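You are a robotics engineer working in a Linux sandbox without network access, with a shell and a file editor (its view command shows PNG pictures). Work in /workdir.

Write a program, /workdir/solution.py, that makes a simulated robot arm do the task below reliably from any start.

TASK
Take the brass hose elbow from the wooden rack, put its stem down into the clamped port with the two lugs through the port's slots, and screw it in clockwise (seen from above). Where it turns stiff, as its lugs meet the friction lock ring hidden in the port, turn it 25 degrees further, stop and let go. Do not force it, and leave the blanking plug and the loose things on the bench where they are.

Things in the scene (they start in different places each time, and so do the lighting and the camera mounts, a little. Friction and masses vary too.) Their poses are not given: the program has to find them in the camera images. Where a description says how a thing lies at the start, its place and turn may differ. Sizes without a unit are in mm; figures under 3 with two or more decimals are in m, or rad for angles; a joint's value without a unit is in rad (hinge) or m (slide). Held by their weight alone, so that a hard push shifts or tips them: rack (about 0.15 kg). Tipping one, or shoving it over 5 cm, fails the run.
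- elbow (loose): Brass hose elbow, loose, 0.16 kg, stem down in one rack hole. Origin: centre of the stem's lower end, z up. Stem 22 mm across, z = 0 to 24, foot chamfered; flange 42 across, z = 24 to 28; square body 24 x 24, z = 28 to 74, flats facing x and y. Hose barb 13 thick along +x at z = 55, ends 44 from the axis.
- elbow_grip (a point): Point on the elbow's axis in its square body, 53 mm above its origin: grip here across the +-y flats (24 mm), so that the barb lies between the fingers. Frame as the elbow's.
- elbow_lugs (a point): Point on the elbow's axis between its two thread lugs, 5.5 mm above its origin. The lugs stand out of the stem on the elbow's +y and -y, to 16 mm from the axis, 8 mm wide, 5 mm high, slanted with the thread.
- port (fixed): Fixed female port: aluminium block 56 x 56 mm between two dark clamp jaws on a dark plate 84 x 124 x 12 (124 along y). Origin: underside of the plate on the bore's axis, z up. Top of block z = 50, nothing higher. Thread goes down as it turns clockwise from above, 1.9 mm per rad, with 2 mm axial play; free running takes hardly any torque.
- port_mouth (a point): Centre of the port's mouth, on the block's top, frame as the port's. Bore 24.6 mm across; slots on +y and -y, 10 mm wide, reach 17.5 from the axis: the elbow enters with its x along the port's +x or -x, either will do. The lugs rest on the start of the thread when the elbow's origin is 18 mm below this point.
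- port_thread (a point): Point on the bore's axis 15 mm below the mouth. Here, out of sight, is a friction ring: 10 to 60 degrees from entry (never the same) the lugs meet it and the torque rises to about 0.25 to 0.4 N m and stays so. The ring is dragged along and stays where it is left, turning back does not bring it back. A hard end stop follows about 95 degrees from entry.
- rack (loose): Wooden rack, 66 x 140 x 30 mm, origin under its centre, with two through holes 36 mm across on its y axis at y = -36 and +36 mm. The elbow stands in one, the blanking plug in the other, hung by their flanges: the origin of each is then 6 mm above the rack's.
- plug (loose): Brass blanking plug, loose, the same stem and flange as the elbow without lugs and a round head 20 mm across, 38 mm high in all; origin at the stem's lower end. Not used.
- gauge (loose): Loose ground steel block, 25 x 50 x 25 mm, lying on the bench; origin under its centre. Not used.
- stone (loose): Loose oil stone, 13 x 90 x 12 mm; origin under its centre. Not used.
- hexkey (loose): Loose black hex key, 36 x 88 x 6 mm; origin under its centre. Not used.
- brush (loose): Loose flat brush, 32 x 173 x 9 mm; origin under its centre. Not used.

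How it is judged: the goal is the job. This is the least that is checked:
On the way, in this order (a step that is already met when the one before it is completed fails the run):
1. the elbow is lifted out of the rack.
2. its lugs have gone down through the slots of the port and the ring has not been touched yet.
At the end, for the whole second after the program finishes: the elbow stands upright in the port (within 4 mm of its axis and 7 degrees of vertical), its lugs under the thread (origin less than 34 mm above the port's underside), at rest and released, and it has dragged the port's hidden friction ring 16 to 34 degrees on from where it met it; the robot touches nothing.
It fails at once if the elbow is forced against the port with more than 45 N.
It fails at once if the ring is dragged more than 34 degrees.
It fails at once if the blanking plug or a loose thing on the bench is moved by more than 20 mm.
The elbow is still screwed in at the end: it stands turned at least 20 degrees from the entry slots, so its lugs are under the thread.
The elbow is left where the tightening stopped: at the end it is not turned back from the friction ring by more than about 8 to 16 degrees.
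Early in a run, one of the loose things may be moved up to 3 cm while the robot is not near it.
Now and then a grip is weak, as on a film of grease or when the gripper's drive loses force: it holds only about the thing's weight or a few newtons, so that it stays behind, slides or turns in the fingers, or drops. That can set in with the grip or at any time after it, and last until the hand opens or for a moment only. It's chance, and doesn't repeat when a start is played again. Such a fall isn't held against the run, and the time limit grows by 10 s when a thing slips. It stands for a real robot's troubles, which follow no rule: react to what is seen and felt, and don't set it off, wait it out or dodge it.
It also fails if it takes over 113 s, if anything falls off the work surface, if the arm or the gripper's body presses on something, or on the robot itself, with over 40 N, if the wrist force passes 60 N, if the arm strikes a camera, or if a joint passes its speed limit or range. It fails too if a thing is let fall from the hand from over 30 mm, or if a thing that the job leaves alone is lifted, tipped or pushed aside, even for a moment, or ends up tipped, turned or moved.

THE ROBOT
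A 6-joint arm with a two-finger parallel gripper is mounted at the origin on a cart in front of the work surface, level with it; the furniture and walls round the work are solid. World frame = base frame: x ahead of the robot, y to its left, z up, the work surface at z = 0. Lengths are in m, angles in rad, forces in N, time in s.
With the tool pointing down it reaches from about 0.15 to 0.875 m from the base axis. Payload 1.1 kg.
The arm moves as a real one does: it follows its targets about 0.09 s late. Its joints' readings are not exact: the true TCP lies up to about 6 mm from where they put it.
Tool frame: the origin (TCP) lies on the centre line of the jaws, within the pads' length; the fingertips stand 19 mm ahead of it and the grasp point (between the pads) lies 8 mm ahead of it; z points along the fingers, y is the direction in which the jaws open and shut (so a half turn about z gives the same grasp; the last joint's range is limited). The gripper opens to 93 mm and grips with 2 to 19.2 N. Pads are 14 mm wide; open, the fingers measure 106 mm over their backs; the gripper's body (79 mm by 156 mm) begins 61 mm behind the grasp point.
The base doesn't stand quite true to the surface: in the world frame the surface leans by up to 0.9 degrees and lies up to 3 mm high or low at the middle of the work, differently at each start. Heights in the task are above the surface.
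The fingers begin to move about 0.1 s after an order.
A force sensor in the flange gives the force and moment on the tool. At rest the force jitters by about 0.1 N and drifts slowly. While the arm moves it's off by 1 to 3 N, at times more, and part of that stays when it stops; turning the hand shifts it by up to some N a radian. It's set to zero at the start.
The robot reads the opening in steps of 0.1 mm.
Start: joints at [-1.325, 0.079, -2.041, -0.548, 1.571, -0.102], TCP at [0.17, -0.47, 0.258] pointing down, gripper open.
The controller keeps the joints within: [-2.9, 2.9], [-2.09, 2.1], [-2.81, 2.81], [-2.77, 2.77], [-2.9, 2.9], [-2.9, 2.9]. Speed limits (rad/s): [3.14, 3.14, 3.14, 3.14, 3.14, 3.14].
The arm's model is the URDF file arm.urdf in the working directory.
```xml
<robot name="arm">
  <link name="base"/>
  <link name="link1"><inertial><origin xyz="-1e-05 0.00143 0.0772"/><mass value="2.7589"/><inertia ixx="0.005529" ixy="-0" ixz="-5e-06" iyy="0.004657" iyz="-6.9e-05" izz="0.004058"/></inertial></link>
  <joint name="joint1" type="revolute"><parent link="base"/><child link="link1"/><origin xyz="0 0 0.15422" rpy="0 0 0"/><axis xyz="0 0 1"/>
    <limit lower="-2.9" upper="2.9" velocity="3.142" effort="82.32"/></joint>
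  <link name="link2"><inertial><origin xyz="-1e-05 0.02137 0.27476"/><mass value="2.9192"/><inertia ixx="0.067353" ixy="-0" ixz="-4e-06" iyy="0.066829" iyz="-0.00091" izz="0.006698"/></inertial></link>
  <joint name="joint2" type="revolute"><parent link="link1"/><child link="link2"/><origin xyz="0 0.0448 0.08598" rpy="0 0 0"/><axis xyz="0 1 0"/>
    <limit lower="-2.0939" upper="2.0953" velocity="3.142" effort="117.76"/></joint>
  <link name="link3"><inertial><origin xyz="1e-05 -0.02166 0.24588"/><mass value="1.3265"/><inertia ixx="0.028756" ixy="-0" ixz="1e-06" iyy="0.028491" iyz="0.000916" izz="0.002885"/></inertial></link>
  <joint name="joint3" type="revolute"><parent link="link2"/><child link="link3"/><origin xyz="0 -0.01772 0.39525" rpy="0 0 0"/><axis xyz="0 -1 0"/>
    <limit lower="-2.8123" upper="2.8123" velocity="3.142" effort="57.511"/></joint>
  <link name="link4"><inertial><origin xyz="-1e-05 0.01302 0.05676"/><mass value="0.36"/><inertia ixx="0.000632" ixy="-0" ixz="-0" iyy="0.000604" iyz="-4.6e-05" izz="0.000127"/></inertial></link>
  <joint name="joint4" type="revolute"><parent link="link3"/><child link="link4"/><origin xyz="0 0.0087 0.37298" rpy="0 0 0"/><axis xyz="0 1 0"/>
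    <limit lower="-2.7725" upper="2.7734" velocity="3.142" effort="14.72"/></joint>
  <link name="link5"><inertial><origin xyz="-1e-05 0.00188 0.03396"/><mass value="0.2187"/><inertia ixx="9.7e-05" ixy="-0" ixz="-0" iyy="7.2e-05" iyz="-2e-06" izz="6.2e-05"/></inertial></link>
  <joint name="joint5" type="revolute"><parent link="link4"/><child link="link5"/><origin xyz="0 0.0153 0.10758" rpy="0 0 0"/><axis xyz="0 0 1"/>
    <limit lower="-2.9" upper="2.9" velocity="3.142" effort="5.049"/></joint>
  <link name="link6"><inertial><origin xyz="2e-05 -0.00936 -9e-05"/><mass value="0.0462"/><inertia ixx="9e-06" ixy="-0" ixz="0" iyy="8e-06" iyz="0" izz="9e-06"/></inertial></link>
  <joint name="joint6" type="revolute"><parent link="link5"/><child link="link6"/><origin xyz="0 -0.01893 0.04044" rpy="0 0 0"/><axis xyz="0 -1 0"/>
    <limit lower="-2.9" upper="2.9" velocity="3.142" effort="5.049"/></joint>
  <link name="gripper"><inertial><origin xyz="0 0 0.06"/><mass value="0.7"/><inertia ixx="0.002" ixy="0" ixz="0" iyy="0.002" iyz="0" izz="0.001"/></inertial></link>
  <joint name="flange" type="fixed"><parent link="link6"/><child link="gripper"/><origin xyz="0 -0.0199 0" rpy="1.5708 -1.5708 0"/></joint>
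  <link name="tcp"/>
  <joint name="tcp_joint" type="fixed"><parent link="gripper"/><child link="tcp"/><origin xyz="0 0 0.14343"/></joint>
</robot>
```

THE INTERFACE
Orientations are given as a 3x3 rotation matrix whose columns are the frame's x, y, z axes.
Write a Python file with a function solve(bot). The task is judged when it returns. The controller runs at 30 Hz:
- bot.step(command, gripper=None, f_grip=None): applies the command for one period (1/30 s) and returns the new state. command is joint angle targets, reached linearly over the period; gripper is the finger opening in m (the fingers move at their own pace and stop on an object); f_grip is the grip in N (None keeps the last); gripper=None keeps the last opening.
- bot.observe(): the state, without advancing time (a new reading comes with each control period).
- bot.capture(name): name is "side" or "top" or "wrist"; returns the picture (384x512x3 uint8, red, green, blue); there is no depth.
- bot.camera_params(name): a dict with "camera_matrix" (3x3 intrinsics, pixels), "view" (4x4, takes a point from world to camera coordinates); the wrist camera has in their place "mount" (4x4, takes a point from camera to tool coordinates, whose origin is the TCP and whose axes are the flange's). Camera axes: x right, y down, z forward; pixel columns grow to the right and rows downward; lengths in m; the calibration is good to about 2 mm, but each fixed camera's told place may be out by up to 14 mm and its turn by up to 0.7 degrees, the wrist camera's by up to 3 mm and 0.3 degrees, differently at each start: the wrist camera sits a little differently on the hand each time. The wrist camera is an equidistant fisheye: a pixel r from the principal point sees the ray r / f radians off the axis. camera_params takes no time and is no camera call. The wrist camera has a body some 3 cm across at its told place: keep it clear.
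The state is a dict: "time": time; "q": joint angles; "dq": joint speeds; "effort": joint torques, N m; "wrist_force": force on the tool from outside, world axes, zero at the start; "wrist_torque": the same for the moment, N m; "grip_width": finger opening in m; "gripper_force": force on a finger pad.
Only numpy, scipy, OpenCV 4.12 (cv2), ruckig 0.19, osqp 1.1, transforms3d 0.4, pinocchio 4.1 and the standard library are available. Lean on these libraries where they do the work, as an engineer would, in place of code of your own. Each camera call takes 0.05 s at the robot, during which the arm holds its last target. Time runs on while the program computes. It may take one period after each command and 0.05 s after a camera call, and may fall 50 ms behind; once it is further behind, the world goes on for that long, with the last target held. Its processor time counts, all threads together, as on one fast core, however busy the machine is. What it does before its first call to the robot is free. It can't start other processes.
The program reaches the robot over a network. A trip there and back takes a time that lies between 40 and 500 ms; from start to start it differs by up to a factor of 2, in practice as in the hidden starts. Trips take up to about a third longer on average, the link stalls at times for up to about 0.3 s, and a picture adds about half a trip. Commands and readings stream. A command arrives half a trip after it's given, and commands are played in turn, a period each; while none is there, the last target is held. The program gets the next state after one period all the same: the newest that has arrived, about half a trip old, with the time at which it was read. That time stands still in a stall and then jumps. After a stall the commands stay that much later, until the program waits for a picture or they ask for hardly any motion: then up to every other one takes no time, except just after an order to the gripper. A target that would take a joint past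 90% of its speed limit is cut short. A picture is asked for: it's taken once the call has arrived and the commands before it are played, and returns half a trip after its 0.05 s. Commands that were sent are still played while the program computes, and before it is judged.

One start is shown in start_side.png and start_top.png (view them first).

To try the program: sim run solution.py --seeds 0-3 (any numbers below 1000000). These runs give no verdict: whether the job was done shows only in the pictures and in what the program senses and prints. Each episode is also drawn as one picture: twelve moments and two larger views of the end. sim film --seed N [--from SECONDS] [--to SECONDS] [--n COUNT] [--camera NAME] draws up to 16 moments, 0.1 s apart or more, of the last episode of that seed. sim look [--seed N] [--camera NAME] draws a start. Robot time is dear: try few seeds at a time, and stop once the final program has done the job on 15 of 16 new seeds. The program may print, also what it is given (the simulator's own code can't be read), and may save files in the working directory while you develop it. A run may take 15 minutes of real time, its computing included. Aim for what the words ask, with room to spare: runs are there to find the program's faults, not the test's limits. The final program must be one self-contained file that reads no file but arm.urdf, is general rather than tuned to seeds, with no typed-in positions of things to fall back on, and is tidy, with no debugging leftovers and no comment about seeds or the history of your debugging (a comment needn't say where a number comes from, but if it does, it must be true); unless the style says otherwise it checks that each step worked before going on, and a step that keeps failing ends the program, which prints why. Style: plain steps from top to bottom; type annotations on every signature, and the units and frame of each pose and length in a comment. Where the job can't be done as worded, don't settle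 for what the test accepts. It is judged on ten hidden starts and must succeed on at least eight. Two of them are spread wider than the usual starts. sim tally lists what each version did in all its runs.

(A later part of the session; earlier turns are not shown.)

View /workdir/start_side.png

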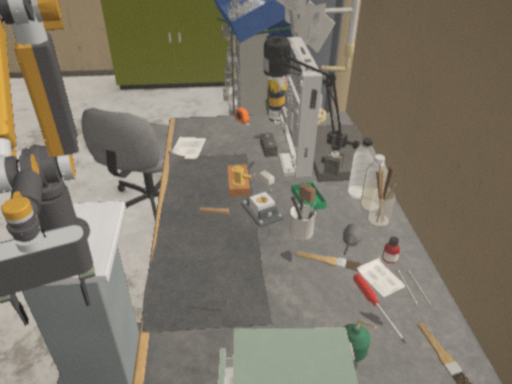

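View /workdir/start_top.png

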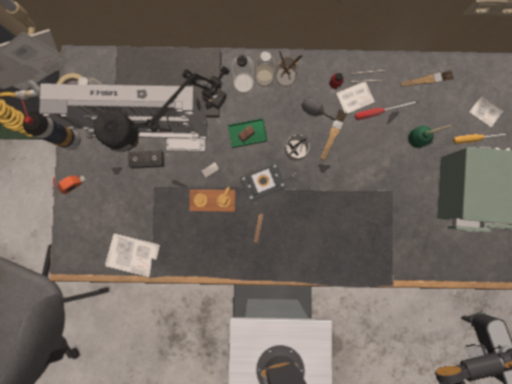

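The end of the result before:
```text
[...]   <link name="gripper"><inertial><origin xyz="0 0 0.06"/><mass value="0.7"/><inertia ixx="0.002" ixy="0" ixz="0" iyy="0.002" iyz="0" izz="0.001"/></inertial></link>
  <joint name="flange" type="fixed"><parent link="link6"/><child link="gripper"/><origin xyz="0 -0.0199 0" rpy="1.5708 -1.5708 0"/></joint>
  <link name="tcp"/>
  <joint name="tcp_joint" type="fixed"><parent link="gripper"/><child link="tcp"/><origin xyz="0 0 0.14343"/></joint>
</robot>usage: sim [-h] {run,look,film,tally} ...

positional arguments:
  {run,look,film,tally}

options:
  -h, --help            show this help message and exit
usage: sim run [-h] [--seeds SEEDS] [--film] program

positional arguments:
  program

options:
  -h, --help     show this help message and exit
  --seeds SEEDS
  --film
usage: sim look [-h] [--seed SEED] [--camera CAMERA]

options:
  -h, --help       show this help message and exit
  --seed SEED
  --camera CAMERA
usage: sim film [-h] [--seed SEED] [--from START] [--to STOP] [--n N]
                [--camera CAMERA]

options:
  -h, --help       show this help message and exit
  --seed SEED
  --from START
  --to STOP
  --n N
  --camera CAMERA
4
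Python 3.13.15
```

```bash
cd /workdir; for s in 0 1 2 3; do sim look --seed $s; done; sim look --seed 0 --camera wrist; ls pics; sim tally
```

```text
picture: /workdir/pics/look_1.png
picture: /workdir/pics/look_2.png
picture: /workdir/pics/look_3.png
picture: /workdir/pics/look_4.png
picture: /workdir/pics/look_5.png
look_1.png
look_2.png
look_3.png
look_4.png
look_5.png
no runs yet
```

View /workdir/pics/look_1.png

View /workdir/pics/look_2.png

View /workdir/pics/look_5.png

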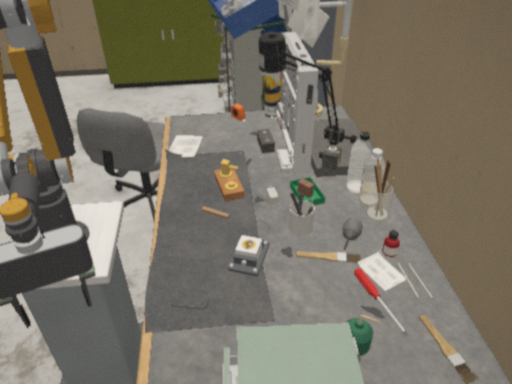

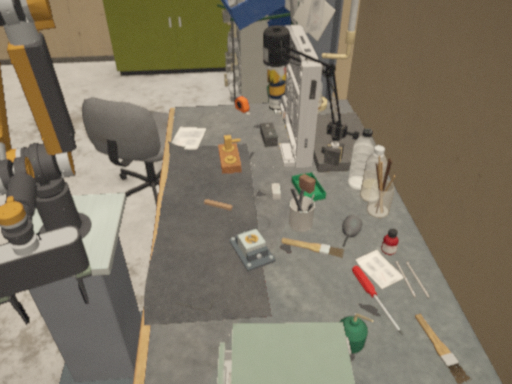

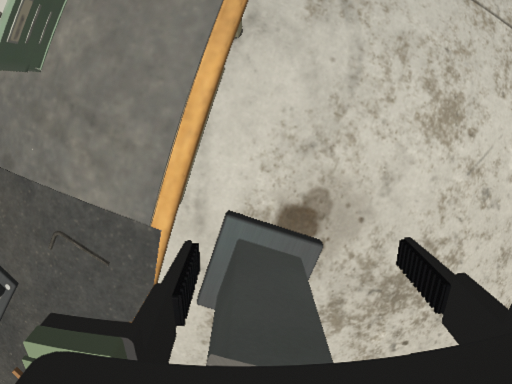

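```bash
cd /workdir; mkdir -p dev; for s in $(seq 0 23); do f=$(sim look --seed $s --camera top | awk '{print $2}'); cp $f dev/top_$s.png; done
python -c "
import cv2,numpy as np
ims=[cv2.resize(cv2.imread(f'dev/top_{s}.png')[110:300,120:400],None,fx=1.4,fy=1.4,interpolation=cv2.INTER_CUBIC) for s in range(24)]
print(cv2.imread('dev/top_0.png').shape)
cv2.imwrite('dev/m.png',np.vstack([np.hstack(ims[i:i+4]) for i in range(0,24,4)]))
"
cat > dev/p0.py <<E
import numpy as np
def solve(bot):
    np.set_printoptions(precision=4,suppress=True)
    for n in ['side','top','wrist']: print(n,bot.camera_params(n))
    s=bot.observe();print(s)
    for i in range(10): print(bot.step(s['q'])['time'])
    bot.capture('top'); print(bot.observe()['time'])
    for i in range(5): print(bot.step(s['q'])['time'])
E
sim run dev/p0.py --seeds 0
```

View /workdir/dev/m.png

```text
(384, 512, 3)
seed 0: ran (2.56 s)
  peaks (forces smoothed over 0.04 s; joint_speed as a share of its limit): {'wrist_N': 0.03, 'joint_speed': 0.0}
  printed:
    side {'camera_matrix': array([[439.2325,   0.    , 250.3833],
           [  0.    , 439.2325, 192.0468],
           [  0.    ,   0.    ,   1.    ]]), 'view': array([[ 0.9944, -0.1024, -0.0262, -0.5325],
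           [-0.0819, -0.5893, -0.8038,  0.1368],
           [ 0.0669,  0.8014, -0.5944,  1.2599],
           [ 0.    ,  0.    ,  0.    ,  1.    ]])}
    top {'camera_matrix': array([[439.8672,   0.    , 254.2002],
           [  0.    , 439.8672, 193.3747],
           [  0.    ,   0.    ,   1.    ]]), 'view': array([[-0.003 , -1.    , -0.0073,  0.0907],
           [-0.9971,  0.0036, -0.0756,  0.5741],
           [ 0.0756,  0.0071, -0.9971,  1.3425],
           [ 0.    ,  0.    ,  0.    ,  1.    ]])}
    wrist {'camera_matrix': array([[345.3743,   0.    , 251.6174],
           [  0.    , 345.3743, 189.4218],
           [  0.    ,   0.    ,   1.    ]]), 'mount': array([[ 0.0005, -0.9678, -0.2519,  0.065 ],
           [ 1.    ,  0.0004,  0.0006, -0.0218],
           [-0.0005, -0.2519,  0.9678, -0.1238],
           [ 0.    ,  0.    ,  0.    ,  1.    ]])}
    {'time': 0.0, 'q': array([-1.3253,  0.0789, -2.0417, -0.5476,  1.5708, -0.1023]), 'dq': array([ 0.0004, -0.0043,  0.    , -0.0004, -0.0013, -0.0003]), 'effort': array([ -0.0092, -12.2211,   8.5639,  -1.6966,  -0.0082,   0.0129]), 'wrist_force': array([0., 0., 0.]), 'wrist_torque': array([-0.0001, -0.0008,  0.0005]), 'gripper_force': 0.0, 'grip_width': 0.093148}
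    0.0
    0.0
    0.0
    0.0
    0.0
    0.0167
    0.05
    0.1
    0.125
    0.1583
    0.725
    0.75
    0.7833
    0.85
    0.875
    0.9083
seed 0 drawn, picture: /workdir/pics/film_1_0.png
1 run
```

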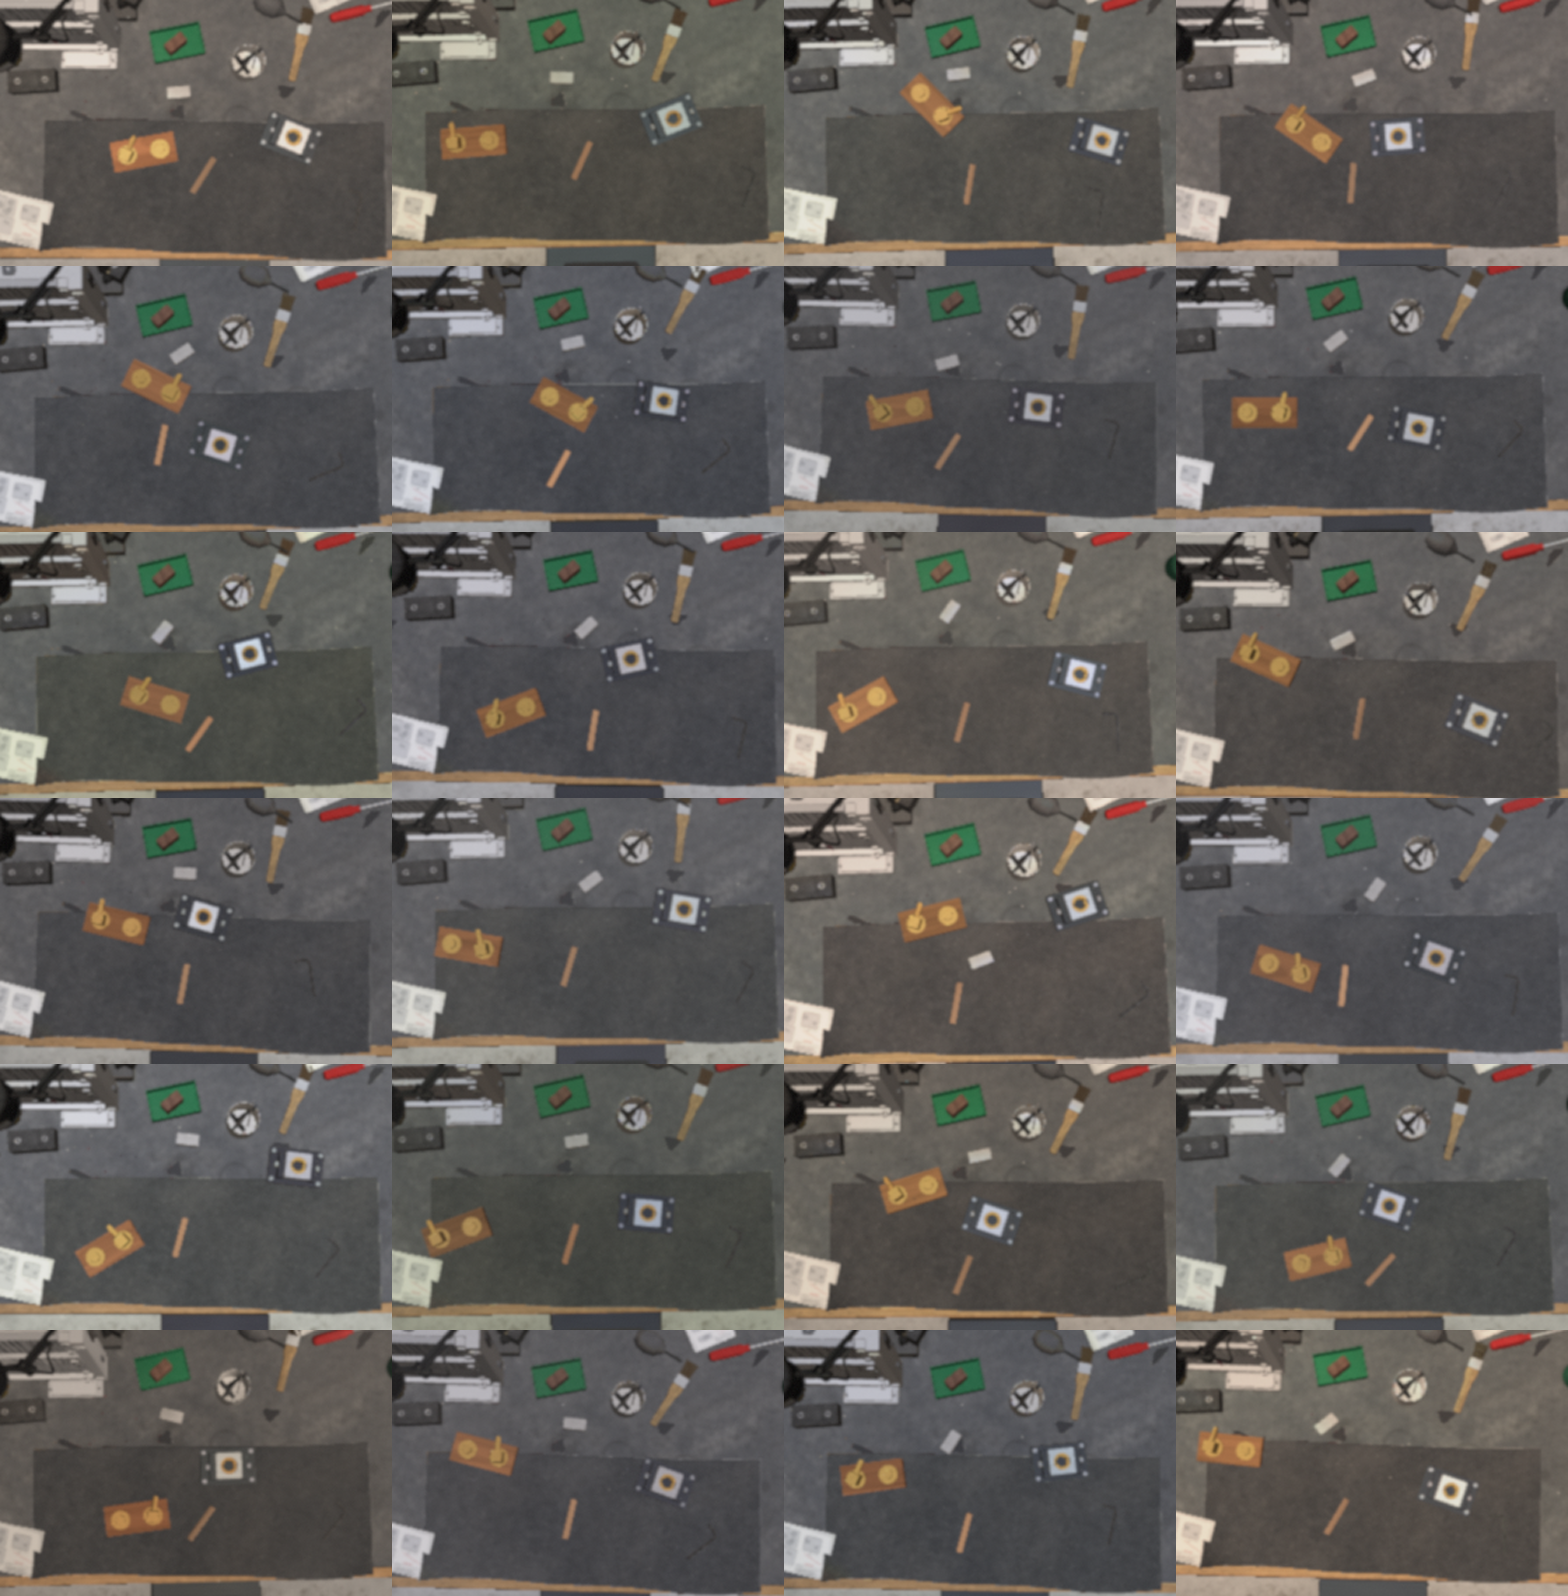

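```bash
cd /workdir; cat > dev/k.py <<'E'
import numpy as np, pinocchio as pin, cv2
np.set_printoptions(precision=3,suppress=True)
m=pin.buildModelFromUrdf('arm.urdf');d=m.createData();f=m.getFrameId('tcp')
pin.framesForwardKinematics(m,d,np.array([-1.325, 0.079, -2.041, -0.548, 1.571, -0.102]));print(d.oMf[f])
Ks=np.array([[439.2,0,250.4],[0,439.2,192],[0,0,1]]);Vs=np.array([[ 0.9944, -0.1024, -0.0262, -0.5325],[-0.0819, -0.5893, -0.8038,  0.1368],[ 0.0669,  0.8014, -0.5944,  1.2599]])
Kt=np.array([[439.9,0,254.2],[0,439.9,193.4],[0,0,1]]);Vt=np.array([[-0.003 , -1.    , -0.0073,  0.0907],[-0.9971,  0.0036, -0.0756,  0.5741],[ 0.0756,  0.0071, -0.9971,  1.3425]])
for V in Vs,Vt: print(-V[:,:3].T@V[:,3])
a=cv2.resize(cv2.imread('pics/look_1.png'),None,fx=2,fy=2,interpolation=cv2.INTER_CUBIC);b=cv2.resize(cv2.imread('dev/top_0.png'),None,fx=2,fy=2,interpolation=cv2.INTER_CUBIC)
cv2.imwrite('dev/m.png',np.vstack([a,b]))
E
python dev/k.py
```

View /workdir/dev/m.png

```text
  R =
    0.340823    -0.940127 -9.18834e-05
   -0.940127    -0.340823   0.00121831
 -0.00117668 -0.000328845    -0.999999
  p =  0.170545 -0.469743  0.257081

[ 0.456 -0.984  0.845]
[0.471 0.079 1.383]
```

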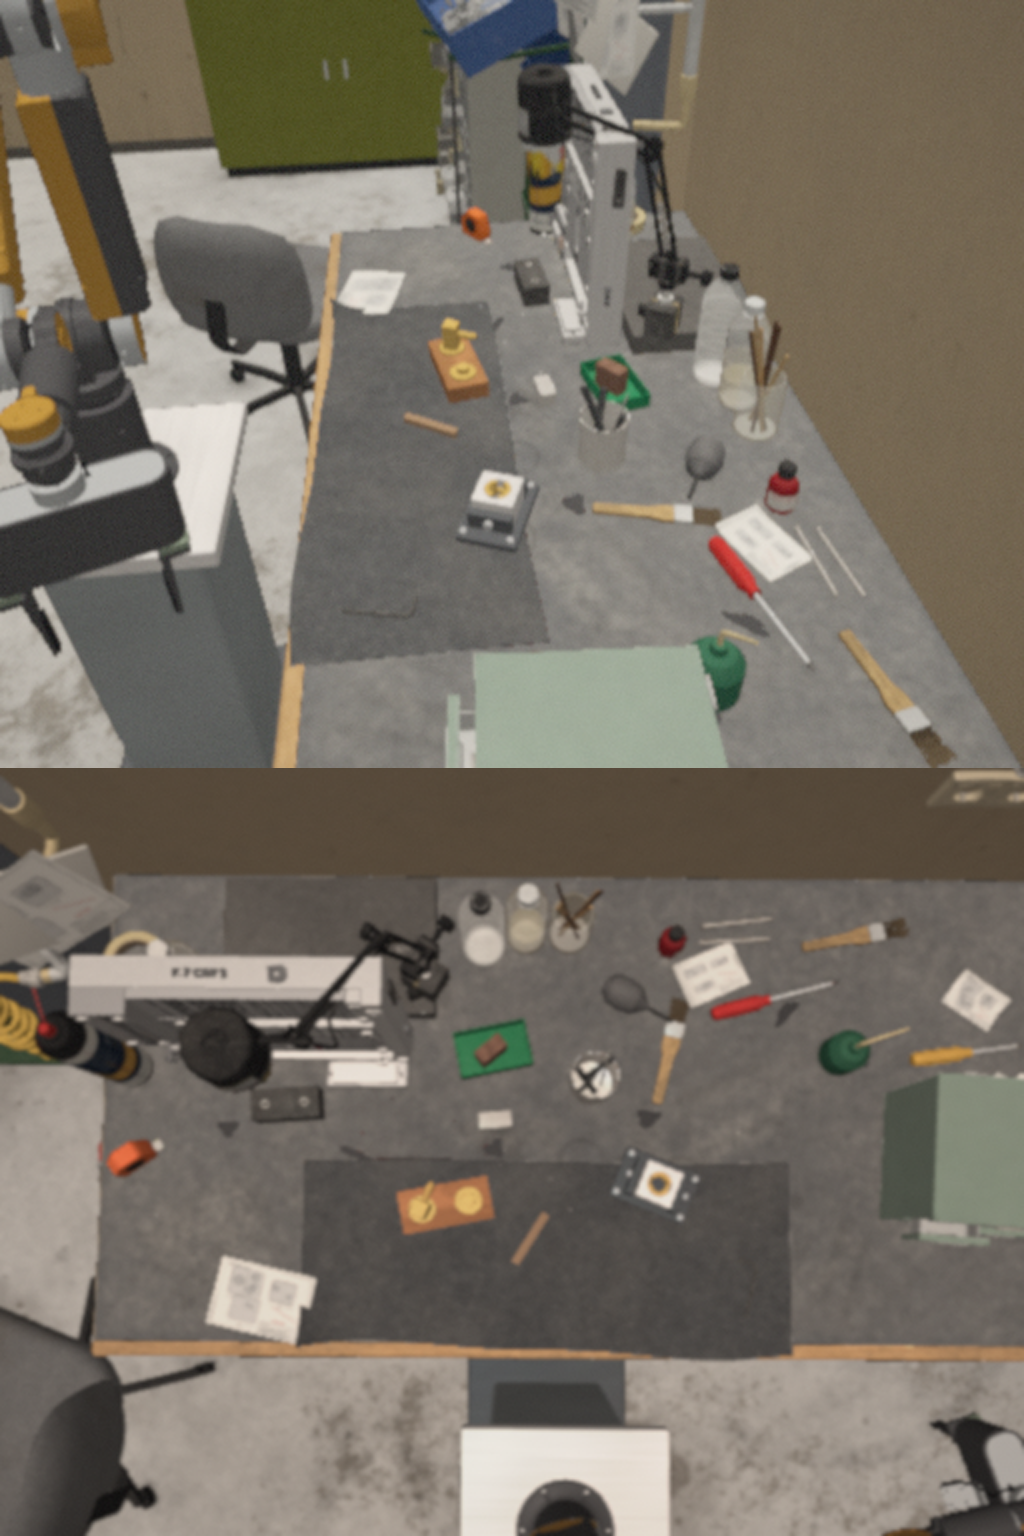

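```bash
cd /workdir; cat >> dev/k.py <<'E'
def tri(s,t):
    X=cv2.triangulatePoints(Ks@Vs,Kt@Vt,np.array(s)/2.,(np.array(t)-[0,768])/2.);return (X[:3]/X[3]).ravel()
print('lamp',tri((545,75),(218,1045)))
print('box',tri((475,655),(940,1225)),tri((697,648),(938,1076)))
print('pen',tri((585,387),(577,1090)),tri((605,395),(612,1060)), 'cup',tri((603,420),(595,1076)))
print('port',tri((498,488),(659,1184)))
E
python dev/k.py | tail -4
```

```text
lamp [0.664 0.412 0.41 ]
box [ 0.465 -0.496  0.185] [ 0.668 -0.505  0.176]
pen [ 0.659 -0.012  0.107] [ 0.688 -0.06   0.129] cup [ 0.683 -0.042  0.07 ]
port [ 0.523 -0.139  0.049]
```

```bash
cd /workdir; cat > dev/base.py <<'E'
import numpy as np, cv2, pinocchio as pin, pickle, time
from scipy.spatial.transform import Rotation
DT=1/30
MODEL=pin.buildModelFromUrdf('arm.urdf');DATA=MODEL.createData();TCP=MODEL.getFrameId('tcp')
def fk(q):
    pin.framesForwardKinematics(MODEL,DATA,np.asarray(q,float));return DATA.oMf[TCP].homogeneous.copy()
def ik(T,q):
    q=q.copy()
    for _ in range(50):
        e=pin.log6(pin.SE3(np.linalg.inv(fk(q))@T)).vector
        if np.linalg.norm(e)<1e-6: break
        J=pin.computeFrameJacobian(MODEL,DATA,q,TCP,pin.LOCAL)
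        dq=np.linalg.solve(J,e); q+=dq*min(1,0.3/np.abs(dq).max())
    return q
def pose(p,yaw):
    T=np.eye(4);T[:3,:3]=Rotation.from_euler('z',yaw).as_matrix();T[:3,3]=p;return T
DOWN=np.diag([1.,-1,-1,1])
def rectify(img,cam,z,res=0.003):
    xs=np.arange(0.25,0.72,res);ys=np.arange(-0.42,0.48,res)
    X,Y=np.meshgrid(xs,ys,indexing='ij')
    P=np.stack([X,Y,np.full_like(X,z)],-1)@cam['view'][:3,:3].T+cam['view'][:3,3]
    uv=P@cam['camera_matrix'].T;uv=(uv[...,:2]/uv[...,2:]).astype(np.float32)
    return cv2.remap(img,uv,None,cv2.INTER_LINEAR).astype(np.float32),xs,ys
def match(f,xs,ys,draw,res=0.003):
    n=30;g=np.arange(-n,n+1)*res;X,Y=np.meshgrid(g,g,indexing='ij');best=(-1,)
    f=cv2.copyMakeBorder(f,n,n,n,n,cv2.BORDER_REPLICATE)
    for yaw in np.radians(np.arange(-90,90,6)):
        x=np.cos(yaw)*X+np.sin(yaw)*Y;y=-np.sin(yaw)*X+np.cos(yaw)*Y
        t=cv2.GaussianBlur(draw(x,y).astype(np.float32),(0,0),1)
        _,s,_,(j,i)=cv2.minMaxLoc(cv2.matchTemplate(f,t,cv2.TM_CCOEFF_NORMED))
        if s>best[0]:best=(s,xs[i],ys[j],yaw)
    return best
def coarse(img,cam):
    r,xs,ys=rectify(img,cam,0.03)
    rack=match(r[...,0]-r[...,2],xs,ys,lambda x,y:(abs(x)<.033)&(abs(y)<.07))
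    r,xs,ys=rectify(img,cam,0.05)
    port=match(r[...,2],xs,ys,lambda x,y:(abs(x)<.028)&(abs(y)<.028)&(np.hypot(x,y)>.018))
    return rack,port
E
cat > dev/t1.py <<'E'
import sys;sys.path.insert(0,'dev')
from base import *
np.set_printoptions(precision=3,suppress=True)
cam={'camera_matrix':np.array([[439.9,0,254.2],[0,439.9,193.4],[0,0,1]]),'view':np.array([[-0.003 , -1.    , -0.0073,  0.0907],[-0.9971,  0.0036, -0.0756,  0.5741],[ 0.0756,  0.0071, -0.9971,  1.3425]])}
for s in range(24):
    t=time.process_time();print(s,np.array(coarse(cv2.imread(f'dev/top_{s}.png')[...,::-1].copy(),cam)).ravel(),time.process_time()-t)
E
python dev/t1.py
cat dev/base.py > dev/p1.py; cat >> dev/p1.py <<'E'
def solve(bot):
    cv2.setNumThreads(1)
    s=bot.observe();q=s['q'].copy();log=[];shots=[]
    def step(qq,**k):
        nonlocal q,s
        q=qq;s=bot.step(q,**k);log.append((q.copy(),s))
    def move(T,dur):
        q0=q.copy();q1=ik(T,q);n=int(dur*30)
        for i in range(1,n+1):
            u=i/n;step(q0+(q1-q0)*u**3*(10-15*u+6*u*u))
    def shot(name):
        for i in range(8):step(q)
        im=bot.capture('wrist');st=bot.observe();shots.append((name,im,st['q'],q.copy()))
    top=bot.capture('top');rack,port=coarse(top,bot.camera_params('top'));print(rack,port)
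    move(pose([port[1]-.03,port[2],.2],port[3])@DOWN,2);shot('port')
    move(pose([port[1]-.03,port[2],.10],port[3])@DOWN,1);shot('port')
    move(pose([port[1],port[2],.13],port[3])@DOWN,1);shot('port')
    move(pose([port[1],port[2],.11],port[3]+1.2)@DOWN,1.2);shot('port')
    move(pose([port[1],port[2],.11],port[3]-1.2)@DOWN,2);shot('port')
    move(pose([rack[1]-.03,rack[2],.2],rack[3])@DOWN,2);shot('rack')
    move(pose([rack[1]-.03,rack[2],.13],rack[3])@DOWN,1);shot('rack')
    move(pose([rack[1],rack[2],.13],rack[3]+1)@DOWN,1);shot('rack')
    move(pose([rack[1],rack[2],.13],rack[3]-1)@DOWN,2);shot('rack')
    pickle.dump(dict(log=log,shots=shots,rack=rack,port=port,cam=bot.camera_params('wrist')),open(f'dev/d1_{int(rack[2]*1000)}.pkl','wb'))
E
sim run dev/p1.py --seeds 1-2; ls dev/*.pkl
python -c "
import pickle,glob,cv2,numpy as np
for k,f in enumerate(sorted(glob.glob('dev/d1_*.pkl'))):
    d=pickle.load(open(f,'rb'));ims=[s[1][...,::-1] for s in d['shots']]
    cv2.imwrite(f'dev/m{k}.png',np.vstack([np.hstack(ims[i:i+3]) for i in (0,3,6)]))
"
```

View /workdir/dev/m0.png

View /workdir/dev/m1.png

```text
0 [ 0.986  0.499  0.186  0.209  0.914  0.529 -0.138 -0.419] 0.10388127000000003
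1 [ 0.973  0.52   0.324  0.105  0.884  0.568 -0.114 -1.152] 0.09946164599999996
2 [ 0.971  0.601  0.177 -0.733  0.906  0.52  -0.192 -0.314] 0.08448712500000011
3 [ 0.982  0.541  0.213 -0.628  0.926  0.532  0.015 -1.571] 0.06870659299999993
4 [ 0.977  0.568  0.159 -0.419  0.963  0.439  0.021 -0.314] 0.08984150899999999
5 [ 0.971  0.529  0.126 -0.524  0.889  0.535 -0.093 -0.209] 0.09164522999999991
6 [ 0.984  0.517  0.249  0.209  0.917  0.52  -0.054 -0.105] 0.0890866990000001
7 [ 0.973  0.511  0.309  0.     0.963  0.475 -0.027 -0.209] 0.07919262000000016
8 [ 0.97   0.466  0.165 -0.314  0.927  0.562 -0.045 -1.361] 0.0722728159999999
9 [ 0.983  0.436  0.24   0.314  0.833  0.553 -0.021 -1.361] 0.07008986400000028
10 [ 0.979  0.454  0.33   0.524  0.935  0.517 -0.144 -0.209] 0.061228877000000015
11 [ 0.981  0.55   0.306 -0.419  0.929  0.418 -0.159 -0.419] 0.07223223499999998
12 [ 0.968  0.556  0.249 -0.209  0.9    0.568  0.057 -0.314] 0.06926601300000002
13 [ 0.975  0.505  0.336 -0.209  0.881  0.586 -0.135 -0.209] 0.07109644499999979
14 [ 0.967  0.565  0.177  0.209  0.871  0.598 -0.144 -1.257] 0.07345448599999971
15 [ 0.98   0.457  0.261 -0.314  0.934  0.478 -0.066 -0.314] 0.07559425899999983
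16 [ 0.978  0.427  0.261  0.524  0.809  0.607 -0.15  -0.105] 0.09422821300000006
17 [ 0.957  0.463  0.36   0.314  0.951  0.502 -0.057 -0.105] 0.09412581200000014
18 [ 0.979  0.556  0.219  0.314  0.936  0.487  0.045 -0.314] 0.07477387800000024
19 [ 0.983  0.403  0.192  0.209  0.941  0.52   0.036 -0.314] 0.08136564299999982
20 [ 0.974  0.421  0.201  0.105  0.903  0.532  0.    -1.571] 0.08049957199999991
21 [ 0.978  0.562  0.303 -0.209  0.895  0.496 -0.099 -0.314] 0.08034972200000023
22 [ 0.976  0.511  0.309  0.105  0.892  0.541 -0.105 -1.466] 0.0806867109999998
23 [ 0.983  0.571  0.387 -0.105  0.944  0.478 -0.099 -0.314] 0.08297487299999995
seed 1: ran (23.58 s, 0.06 s of it while the program computed)
  peaks (forces smoothed over 0.04 s; joint_speed as a share of its limit): {'wrist_N': 0.86, 'joint_speed': 0.72}
  printed:
    (0.9698984622955322, np.float64(0.4810000000000002), np.float64(0.31500000000000067), np.float64(0.10471975511965978)) (0.8786701560020447, np.float64(0.5230000000000002), np.float64(-0.11999999999999972), np.float64(-1.2566370614359172))
seed 2: ran (21.84 s, 0.07 s of it while the program computed)
  peaks (forces smoothed over 0.04 s; joint_speed as a share of its limit): {'wrist_N': 0.54, 'joint_speed': 0.7}
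  printed:
    (0.9771915078163147, np.float64(0.5920000000000003), np.float64(0.16800000000000054), np.float64(-0.8377580409572782)) (0.9118373990058899, np.float64(0.4990000000000002), np.float64(-0.2069999999999998), np.float64(-0.3141592653589793))
seed 1 drawn, picture: /workdir/pics/film_3_1.png
seed 2 drawn, picture: /workdir/pics/film_3_2.png
2 run
dev/d1_168.pkl
dev/d1_315.pkl
```

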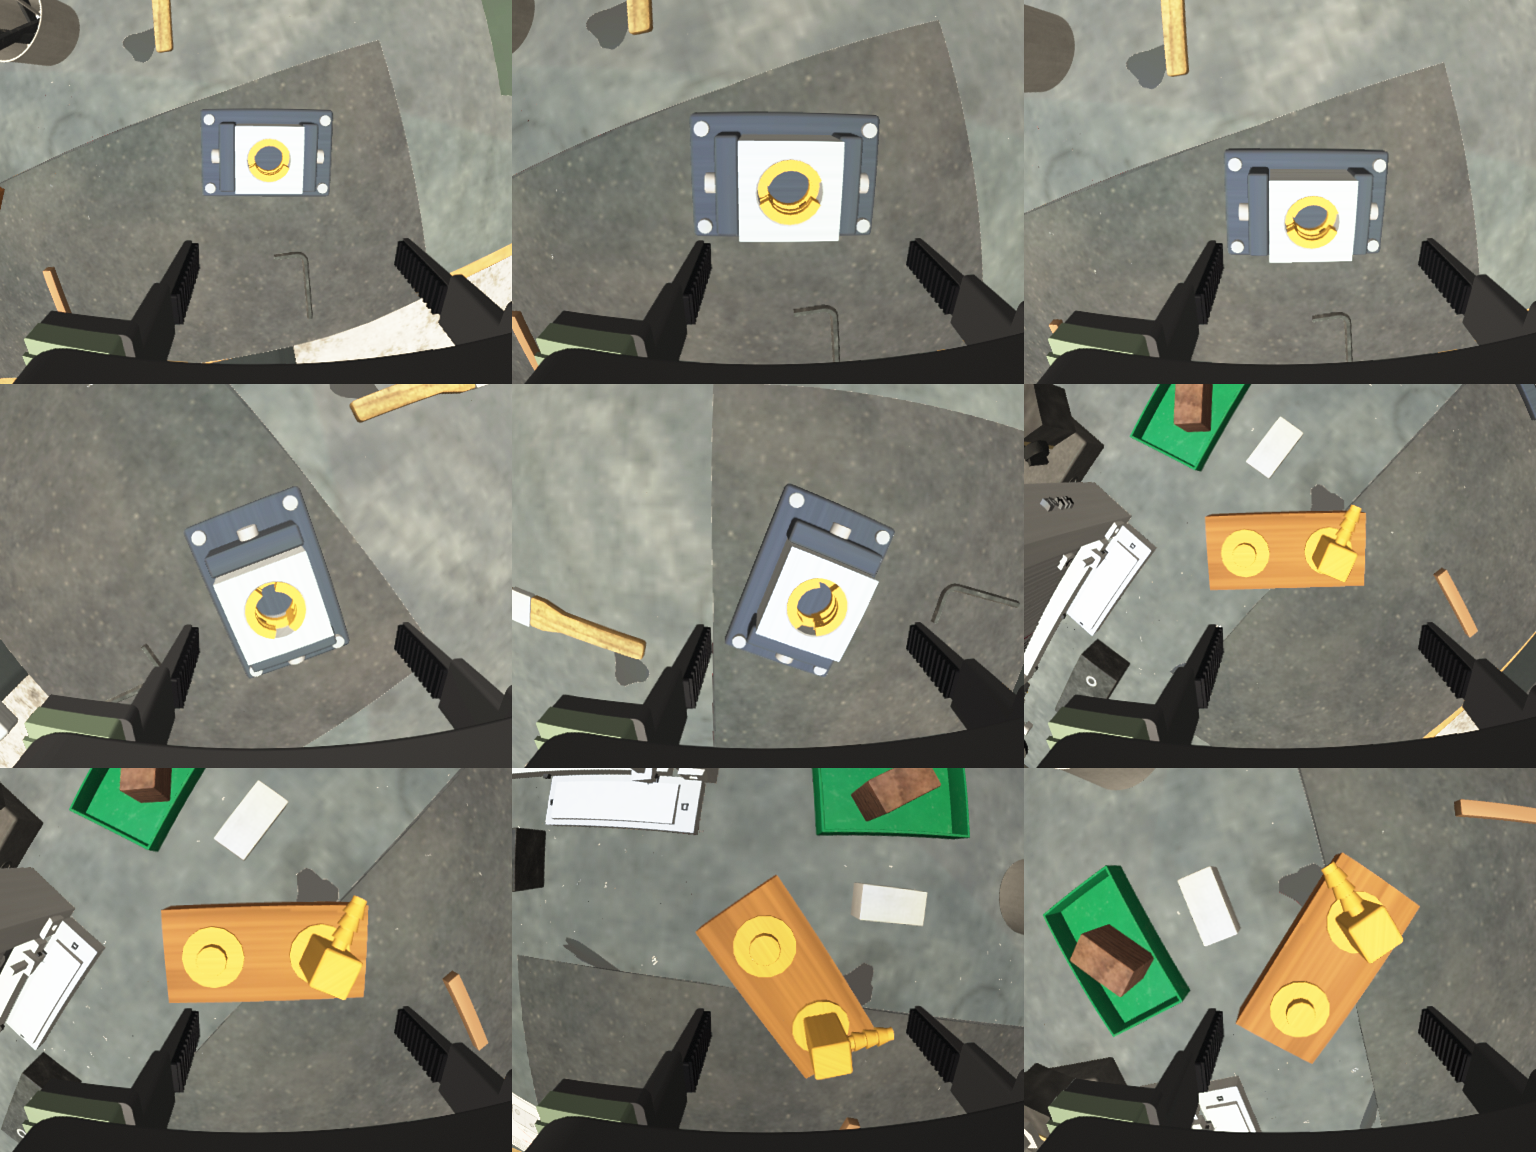

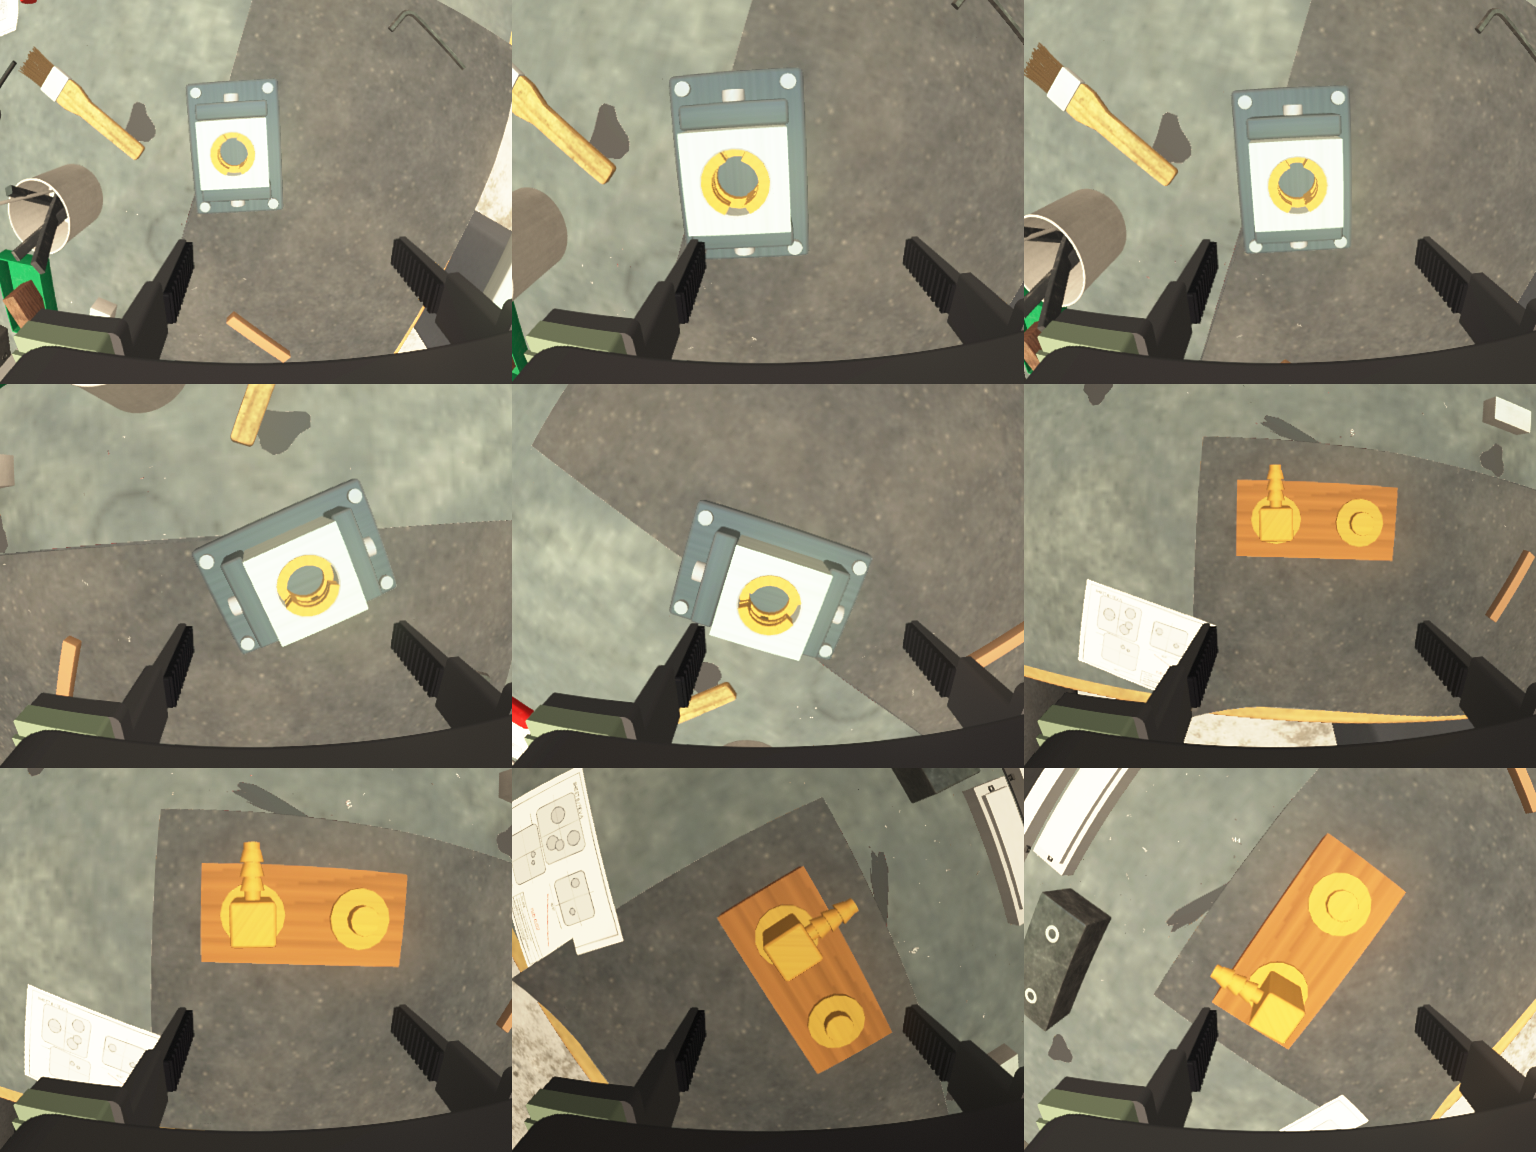

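```bash
cd /workdir; cat > dev/t2.py <<'E'
import sys;sys.path.insert(0,'dev')
from base import *
np.set_printoptions(precision=4,suppress=True,linewidth=200)
A=pickle.load(open('dev/d1_168.pkl','rb'));B=pickle.load(open('dev/d1_315.pkl','rb'))
def crop(im,x,y): return cv2.resize(im[y-64:y+64,x-64:x+64],None,fx=3,fy=3,interpolation=cv2.INTER_NEAREST)
cs=[crop(A['shots'][7][1],330,270),crop(B['shots'][6][1],252,130),crop(B['shots'][7][1],295,170),crop(A['shots'][1][1],278,190)]
hs=[cv2.applyColorMap(np.clip(cv2.cvtColor(c,cv2.COLOR_RGB2HSV_FULL)[...,0].astype(int)*5,0,255).astype(np.uint8),cv2.COLORMAP_JET) for c in cs]
ss=[cv2.applyColorMap(cv2.cvtColor(c,cv2.COLOR_RGB2HSV_FULL)[...,1],cv2.COLORMAP_JET) for c in cs]
cv2.imwrite('dev/m.png',np.vstack([np.hstack(cs)[...,::-1],np.hstack(hs),np.hstack(ss)]))
for D in A,B:
    print(D['cam'])
    for n,im,q,qc in D['shots']: print(q-qc,(fk(q)-fk(qc))[:3,3]*1000)
for qc,s in A['log'][::12]: print(round(s['time'],2),s['wrist_force'],s['wrist_torque'],s['effort'][5],s['q'][5])
E
python dev/t2.py; python -c "import matplotlib; print(matplotlib.__version__)"
```

View /workdir/dev/m.png

```text
{'camera_matrix': array([[345.3743,   0.    , 251.6174],
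       [  0.    , 345.3743, 189.4218],
       [  0.    ,   0.    ,   1.    ]]), 'mount': array([[ 0.0005, -0.9678, -0.2519,  0.065 ],
       [ 1.    ,  0.0004,  0.0006, -0.0218],
       [-0.0005, -0.2519,  0.9678, -0.1238],
       [ 0.    ,  0.    ,  0.    ,  1.    ]])}
[-0.0004 -0.      0.0001  0.      0.      0.    ] [-0.0627 -0.2129  0.0504]
[ 0.      0.0003  0.0001 -0.0001  0.      0.    ] [ 0.0366  0.0134 -0.1139]
[ 0.     -0.     -0.0002  0.0001  0.      0.    ] [-0.1079  0.064  -0.097 ]
[ 0.     -0.0003  0.0003  0.0002  0.      0.    ] [ 0.1475 -0.0556  0.2489]
[ 0. -0.  0. -0.  0.  0.] [0.0055 0.     0.0076]
[-0.0004  0.     -0.      0.     -0.0001 -0.    ] [ 0.0538 -0.2681 -0.0511]
[ 0.0001 -0.      0.0002 -0.0001  0.     -0.    ] [0.1088 0.0765 0.1221]
[ 0.0003 -0.0002 -0.0004 -0.0002  0.      0.    ] [-0.1821  0.1603 -0.039 ]
[-0. -0. -0. -0. -0.  0.] [-0.0027 -0.0014  0.0034]
{'camera_matrix': array([[345.3743,   0.    , 251.6174],
       [  0.    , 345.3743, 189.4218],
       [  0.    ,   0.    ,   1.    ]]), 'mount': array([[ 0.0005, -0.9678, -0.2519,  0.065 ],
       [ 1.    ,  0.0004,  0.0006, -0.0218],
       [-0.0005, -0.2519,  0.9678, -0.1238],
       [ 0.    ,  0.    ,  0.    ,  1.    ]])}
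[-0.0004 -0.      0.0001 -0.      0.0001  0.0001] [-0.0069 -0.1822  0.0436]
[ 0.0001  0.0004  0.0001 -0.0001 -0.      0.0001] [ 0.0259  0.0222 -0.1415]
[-0.     -0.     -0.0002  0.0001 -0.0001 -0.    ] [-0.0806  0.0122 -0.0554]
[ 0.     -0.0001  0.0002  0.0001 -0.      0.    ] [ 0.0675 -0.0221  0.11  ]
[ 0.      0.      0.     -0.     -0.0001  0.    ] [ 0.0063 -0.0031  0.0018]
[ 0.      0.0001 -0.0001 -0.0001  0.0001 -0.    ] [-0.0496  0.0145 -0.0802]
[ 0.     -0.0001  0.0002 -0.0001  0.      0.    ] [0.0983 0.0849 0.1366]
[ 0.0001 -0.0001 -0.0003 -0.0002 -0.0001 -0.    ] [-0.0927 -0.0113 -0.0274]
[ 0.      0.     -0.     -0.     -0.0001  0.    ] [-0.0081 -0.0141 -0.0148]
0.42 [ 0.1486 -0.1869 -0.1781] [-0.0032 -0.0059  0.0011] 0.02518360836523593 -0.10229691815921356
0.82 [ 0.1421 -0.1671  0.0505] [-0.0018  0.0214 -0.0008] -0.07318642656830604 -0.10230863319618554
1.22 [-1.6154 -1.5735  0.2962] [-0.0301  0.0231  0.0022] -0.06744717814511794 -0.11000922657596489
1.62 [ 0.8081 -0.6445 -1.4811] [-0.0127 -0.0075 -0.0026] -0.0653464965062033 -0.13838208838122204
2.02 [-1.6878  2.6047 -0.3192] [ 0.0061 -0.0267 -0.004 ] -0.10591363839548021 -0.1734448453959323
2.38 [-1.2809  1.1341 -0.1167] [ 0.0205 -0.0342  0.0054] -0.10841855475021125 -0.19567604969359292
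3.27 [0.0273 0.9732 0.2625] [-0.0051  0.0014 -0.0022] -0.09802140274104283 -0.20129719026141876
3.67 [-0.4304  0.4326  0.8804] [ 0.0082 -0.0017 -0.0063] -0.10219099492465934 -0.20129633419551482
4.08 [ 1.6987  0.8783 -0.6836] [-0.0086 -0.0091  0.0004] -0.05130337784211762 -0.2012706053822283
4.97 [0.1303 1.7237 0.5476] [-0.028  -0.0099 -0.0005] -0.11056162992478653 -0.20126690852033377
5.38 [-0.3653  2.2909  0.0765] [-0.0195  0.0144 -0.0208] 0.07661059008252183 -0.20128933690112727
5.74 [0.5106 1.0017 0.116 ] [-0.0146 -0.0145 -0.0116] 0.08323980186880285 -0.18867894408877942
6.66 [ 0.1658  1.1087 -0.1045] [-0.0023 -0.0172  0.0056] 0.11611521286357582 -0.1737371200942601
7.07 [ 0.104   1.2692 -0.2424] [ 0.0073 -0.0033 -0.016 ] -0.10141165839900648 -0.17699204973783836
7.47 [0.1914 1.6488 0.3406] [-0.0021 -0.012  -0.025 ] -0.21874729015069364 -0.5078156513017557
7.83 [-2.0454  0.3347  0.0621] [-0.0253 -0.03    0.0101] -0.12969140411578023 -1.1333995283238782
8.73 [-1.4836  2.2865 -0.2067] [-0.008  -0.0263 -0.0008] -0.07585692682745787 -1.373745014226979
9.17 [-1.5544  1.6135 -0.0778] [-0.0021 -0.0102  0.0132] 0.12376625592202048 -1.3558004601715814
9.57 [ 0.4212  2.0285 -0.1495] [-0.001  -0.0126  0.017 ] 0.2076356793836071 -1.0107932687145773
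9.94 [-0.2649  0.6961 -0.438 ] [-0.0147 -0.015   0.0165] 0.20792498756532807 -0.3835548068719293
10.36 [ 0.569  -1.0107  0.7394] [-0.0116  0.0057  0.0108] 0.16716036806688664 0.46455511844952196
10.76 [ 0.1003 -0.2204 -0.0924] [ 0.0129 -0.0059  0.0243] 0.1533330284758859 0.958971507800368
11.65 [-0.1806 -1.1524  0.5832] [0.0026 0.0084 0.0111] 0.10280523176942265 1.0262534901388898
12.05 [-0.4875 -1.3258 -0.1155] [-0.0205  0.0072  0.0173] 0.10271707496143627 1.0266790992356372
12.46 [ 0.5579 -2.51    0.362 ] [-0.0056  0.0089  0.0146] 0.11011485156322984 1.0297939407078243
12.87 [-0.1633  3.1429  1.3244] [ 0.0178 -0.0394 -0.0044] 0.05426802290683967 1.0351569473117372
13.24 [ 1.0612  1.0768 -0.3491] [ 0.0261 -0.0062  0.0079] 0.029495344401837792 1.039377995929138
14.14 [ 0.7683  0.5012 -0.1381] [ 0.0005  0.0041 -0.0023] 0.0890167761431323 1.0410498298704982
14.56 [ 0.6023  0.4318 -0.513 ] [-0.0064  0.016  -0.0059] 0.04148421323960704 1.0410406582200513
14.95 [-1.0379 -0.4769  0.6799] [-0.0063  0.0058  0.009 ] 0.06989533177636767 1.0410328267659494
15.34 [0.3382 0.9036 0.5933] [-0.0041 -0.0011 -0.0045] 0.1040463144960693 1.0410549939445488
16.23 [-0.1657  0.7043  0.9272] [-0.0048  0.0003 -0.009 ] 0.00749454997290025 1.0410597254830352
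16.63 [-0.9747  1.6496 -0.006 ] [-0.0055  0.0087 -0.0228] -0.2098627245717163 0.7780485685893941
17.05 [-0.1636  2.4663  0.4913] [-0.0169 -0.0304  0.0213] -0.04360392005912602 0.12317602902110673
17.94 [-0.7778  2.2465 -0.0928] [-0.0027 -0.0149 -0.0141] -0.03391648626262008 0.03116553512957947
18.32 [0.2085 2.4602 0.2252] [-0.0129 -0.0101 -0.0045] 0.14998323530753943 0.09007706520467756
18.73 [ 0.885   2.4395 -0.177 ] [-0.0027 -0.0055 -0.0117] 0.14159545774143148 0.5364642826104862
19.13 [ 0.9074 -0.7985 -0.1581] [0.0036 0.0151 0.0011] 0.1831463606211069 1.2531092441463076
19.51 [-0.1792 -1.316  -0.9055] [ 0.0045 -0.0168  0.0163] 0.15970549556853358 1.6273889839236881
Traceback (most recent call last):
  File "<string>", line 1, in <module>
    import matplotlib; print(matplotlib.__version__)
    ^^^^^^^^^^^^^^^^^
ModuleNotFoundError: No module named 'matplotlib'
```

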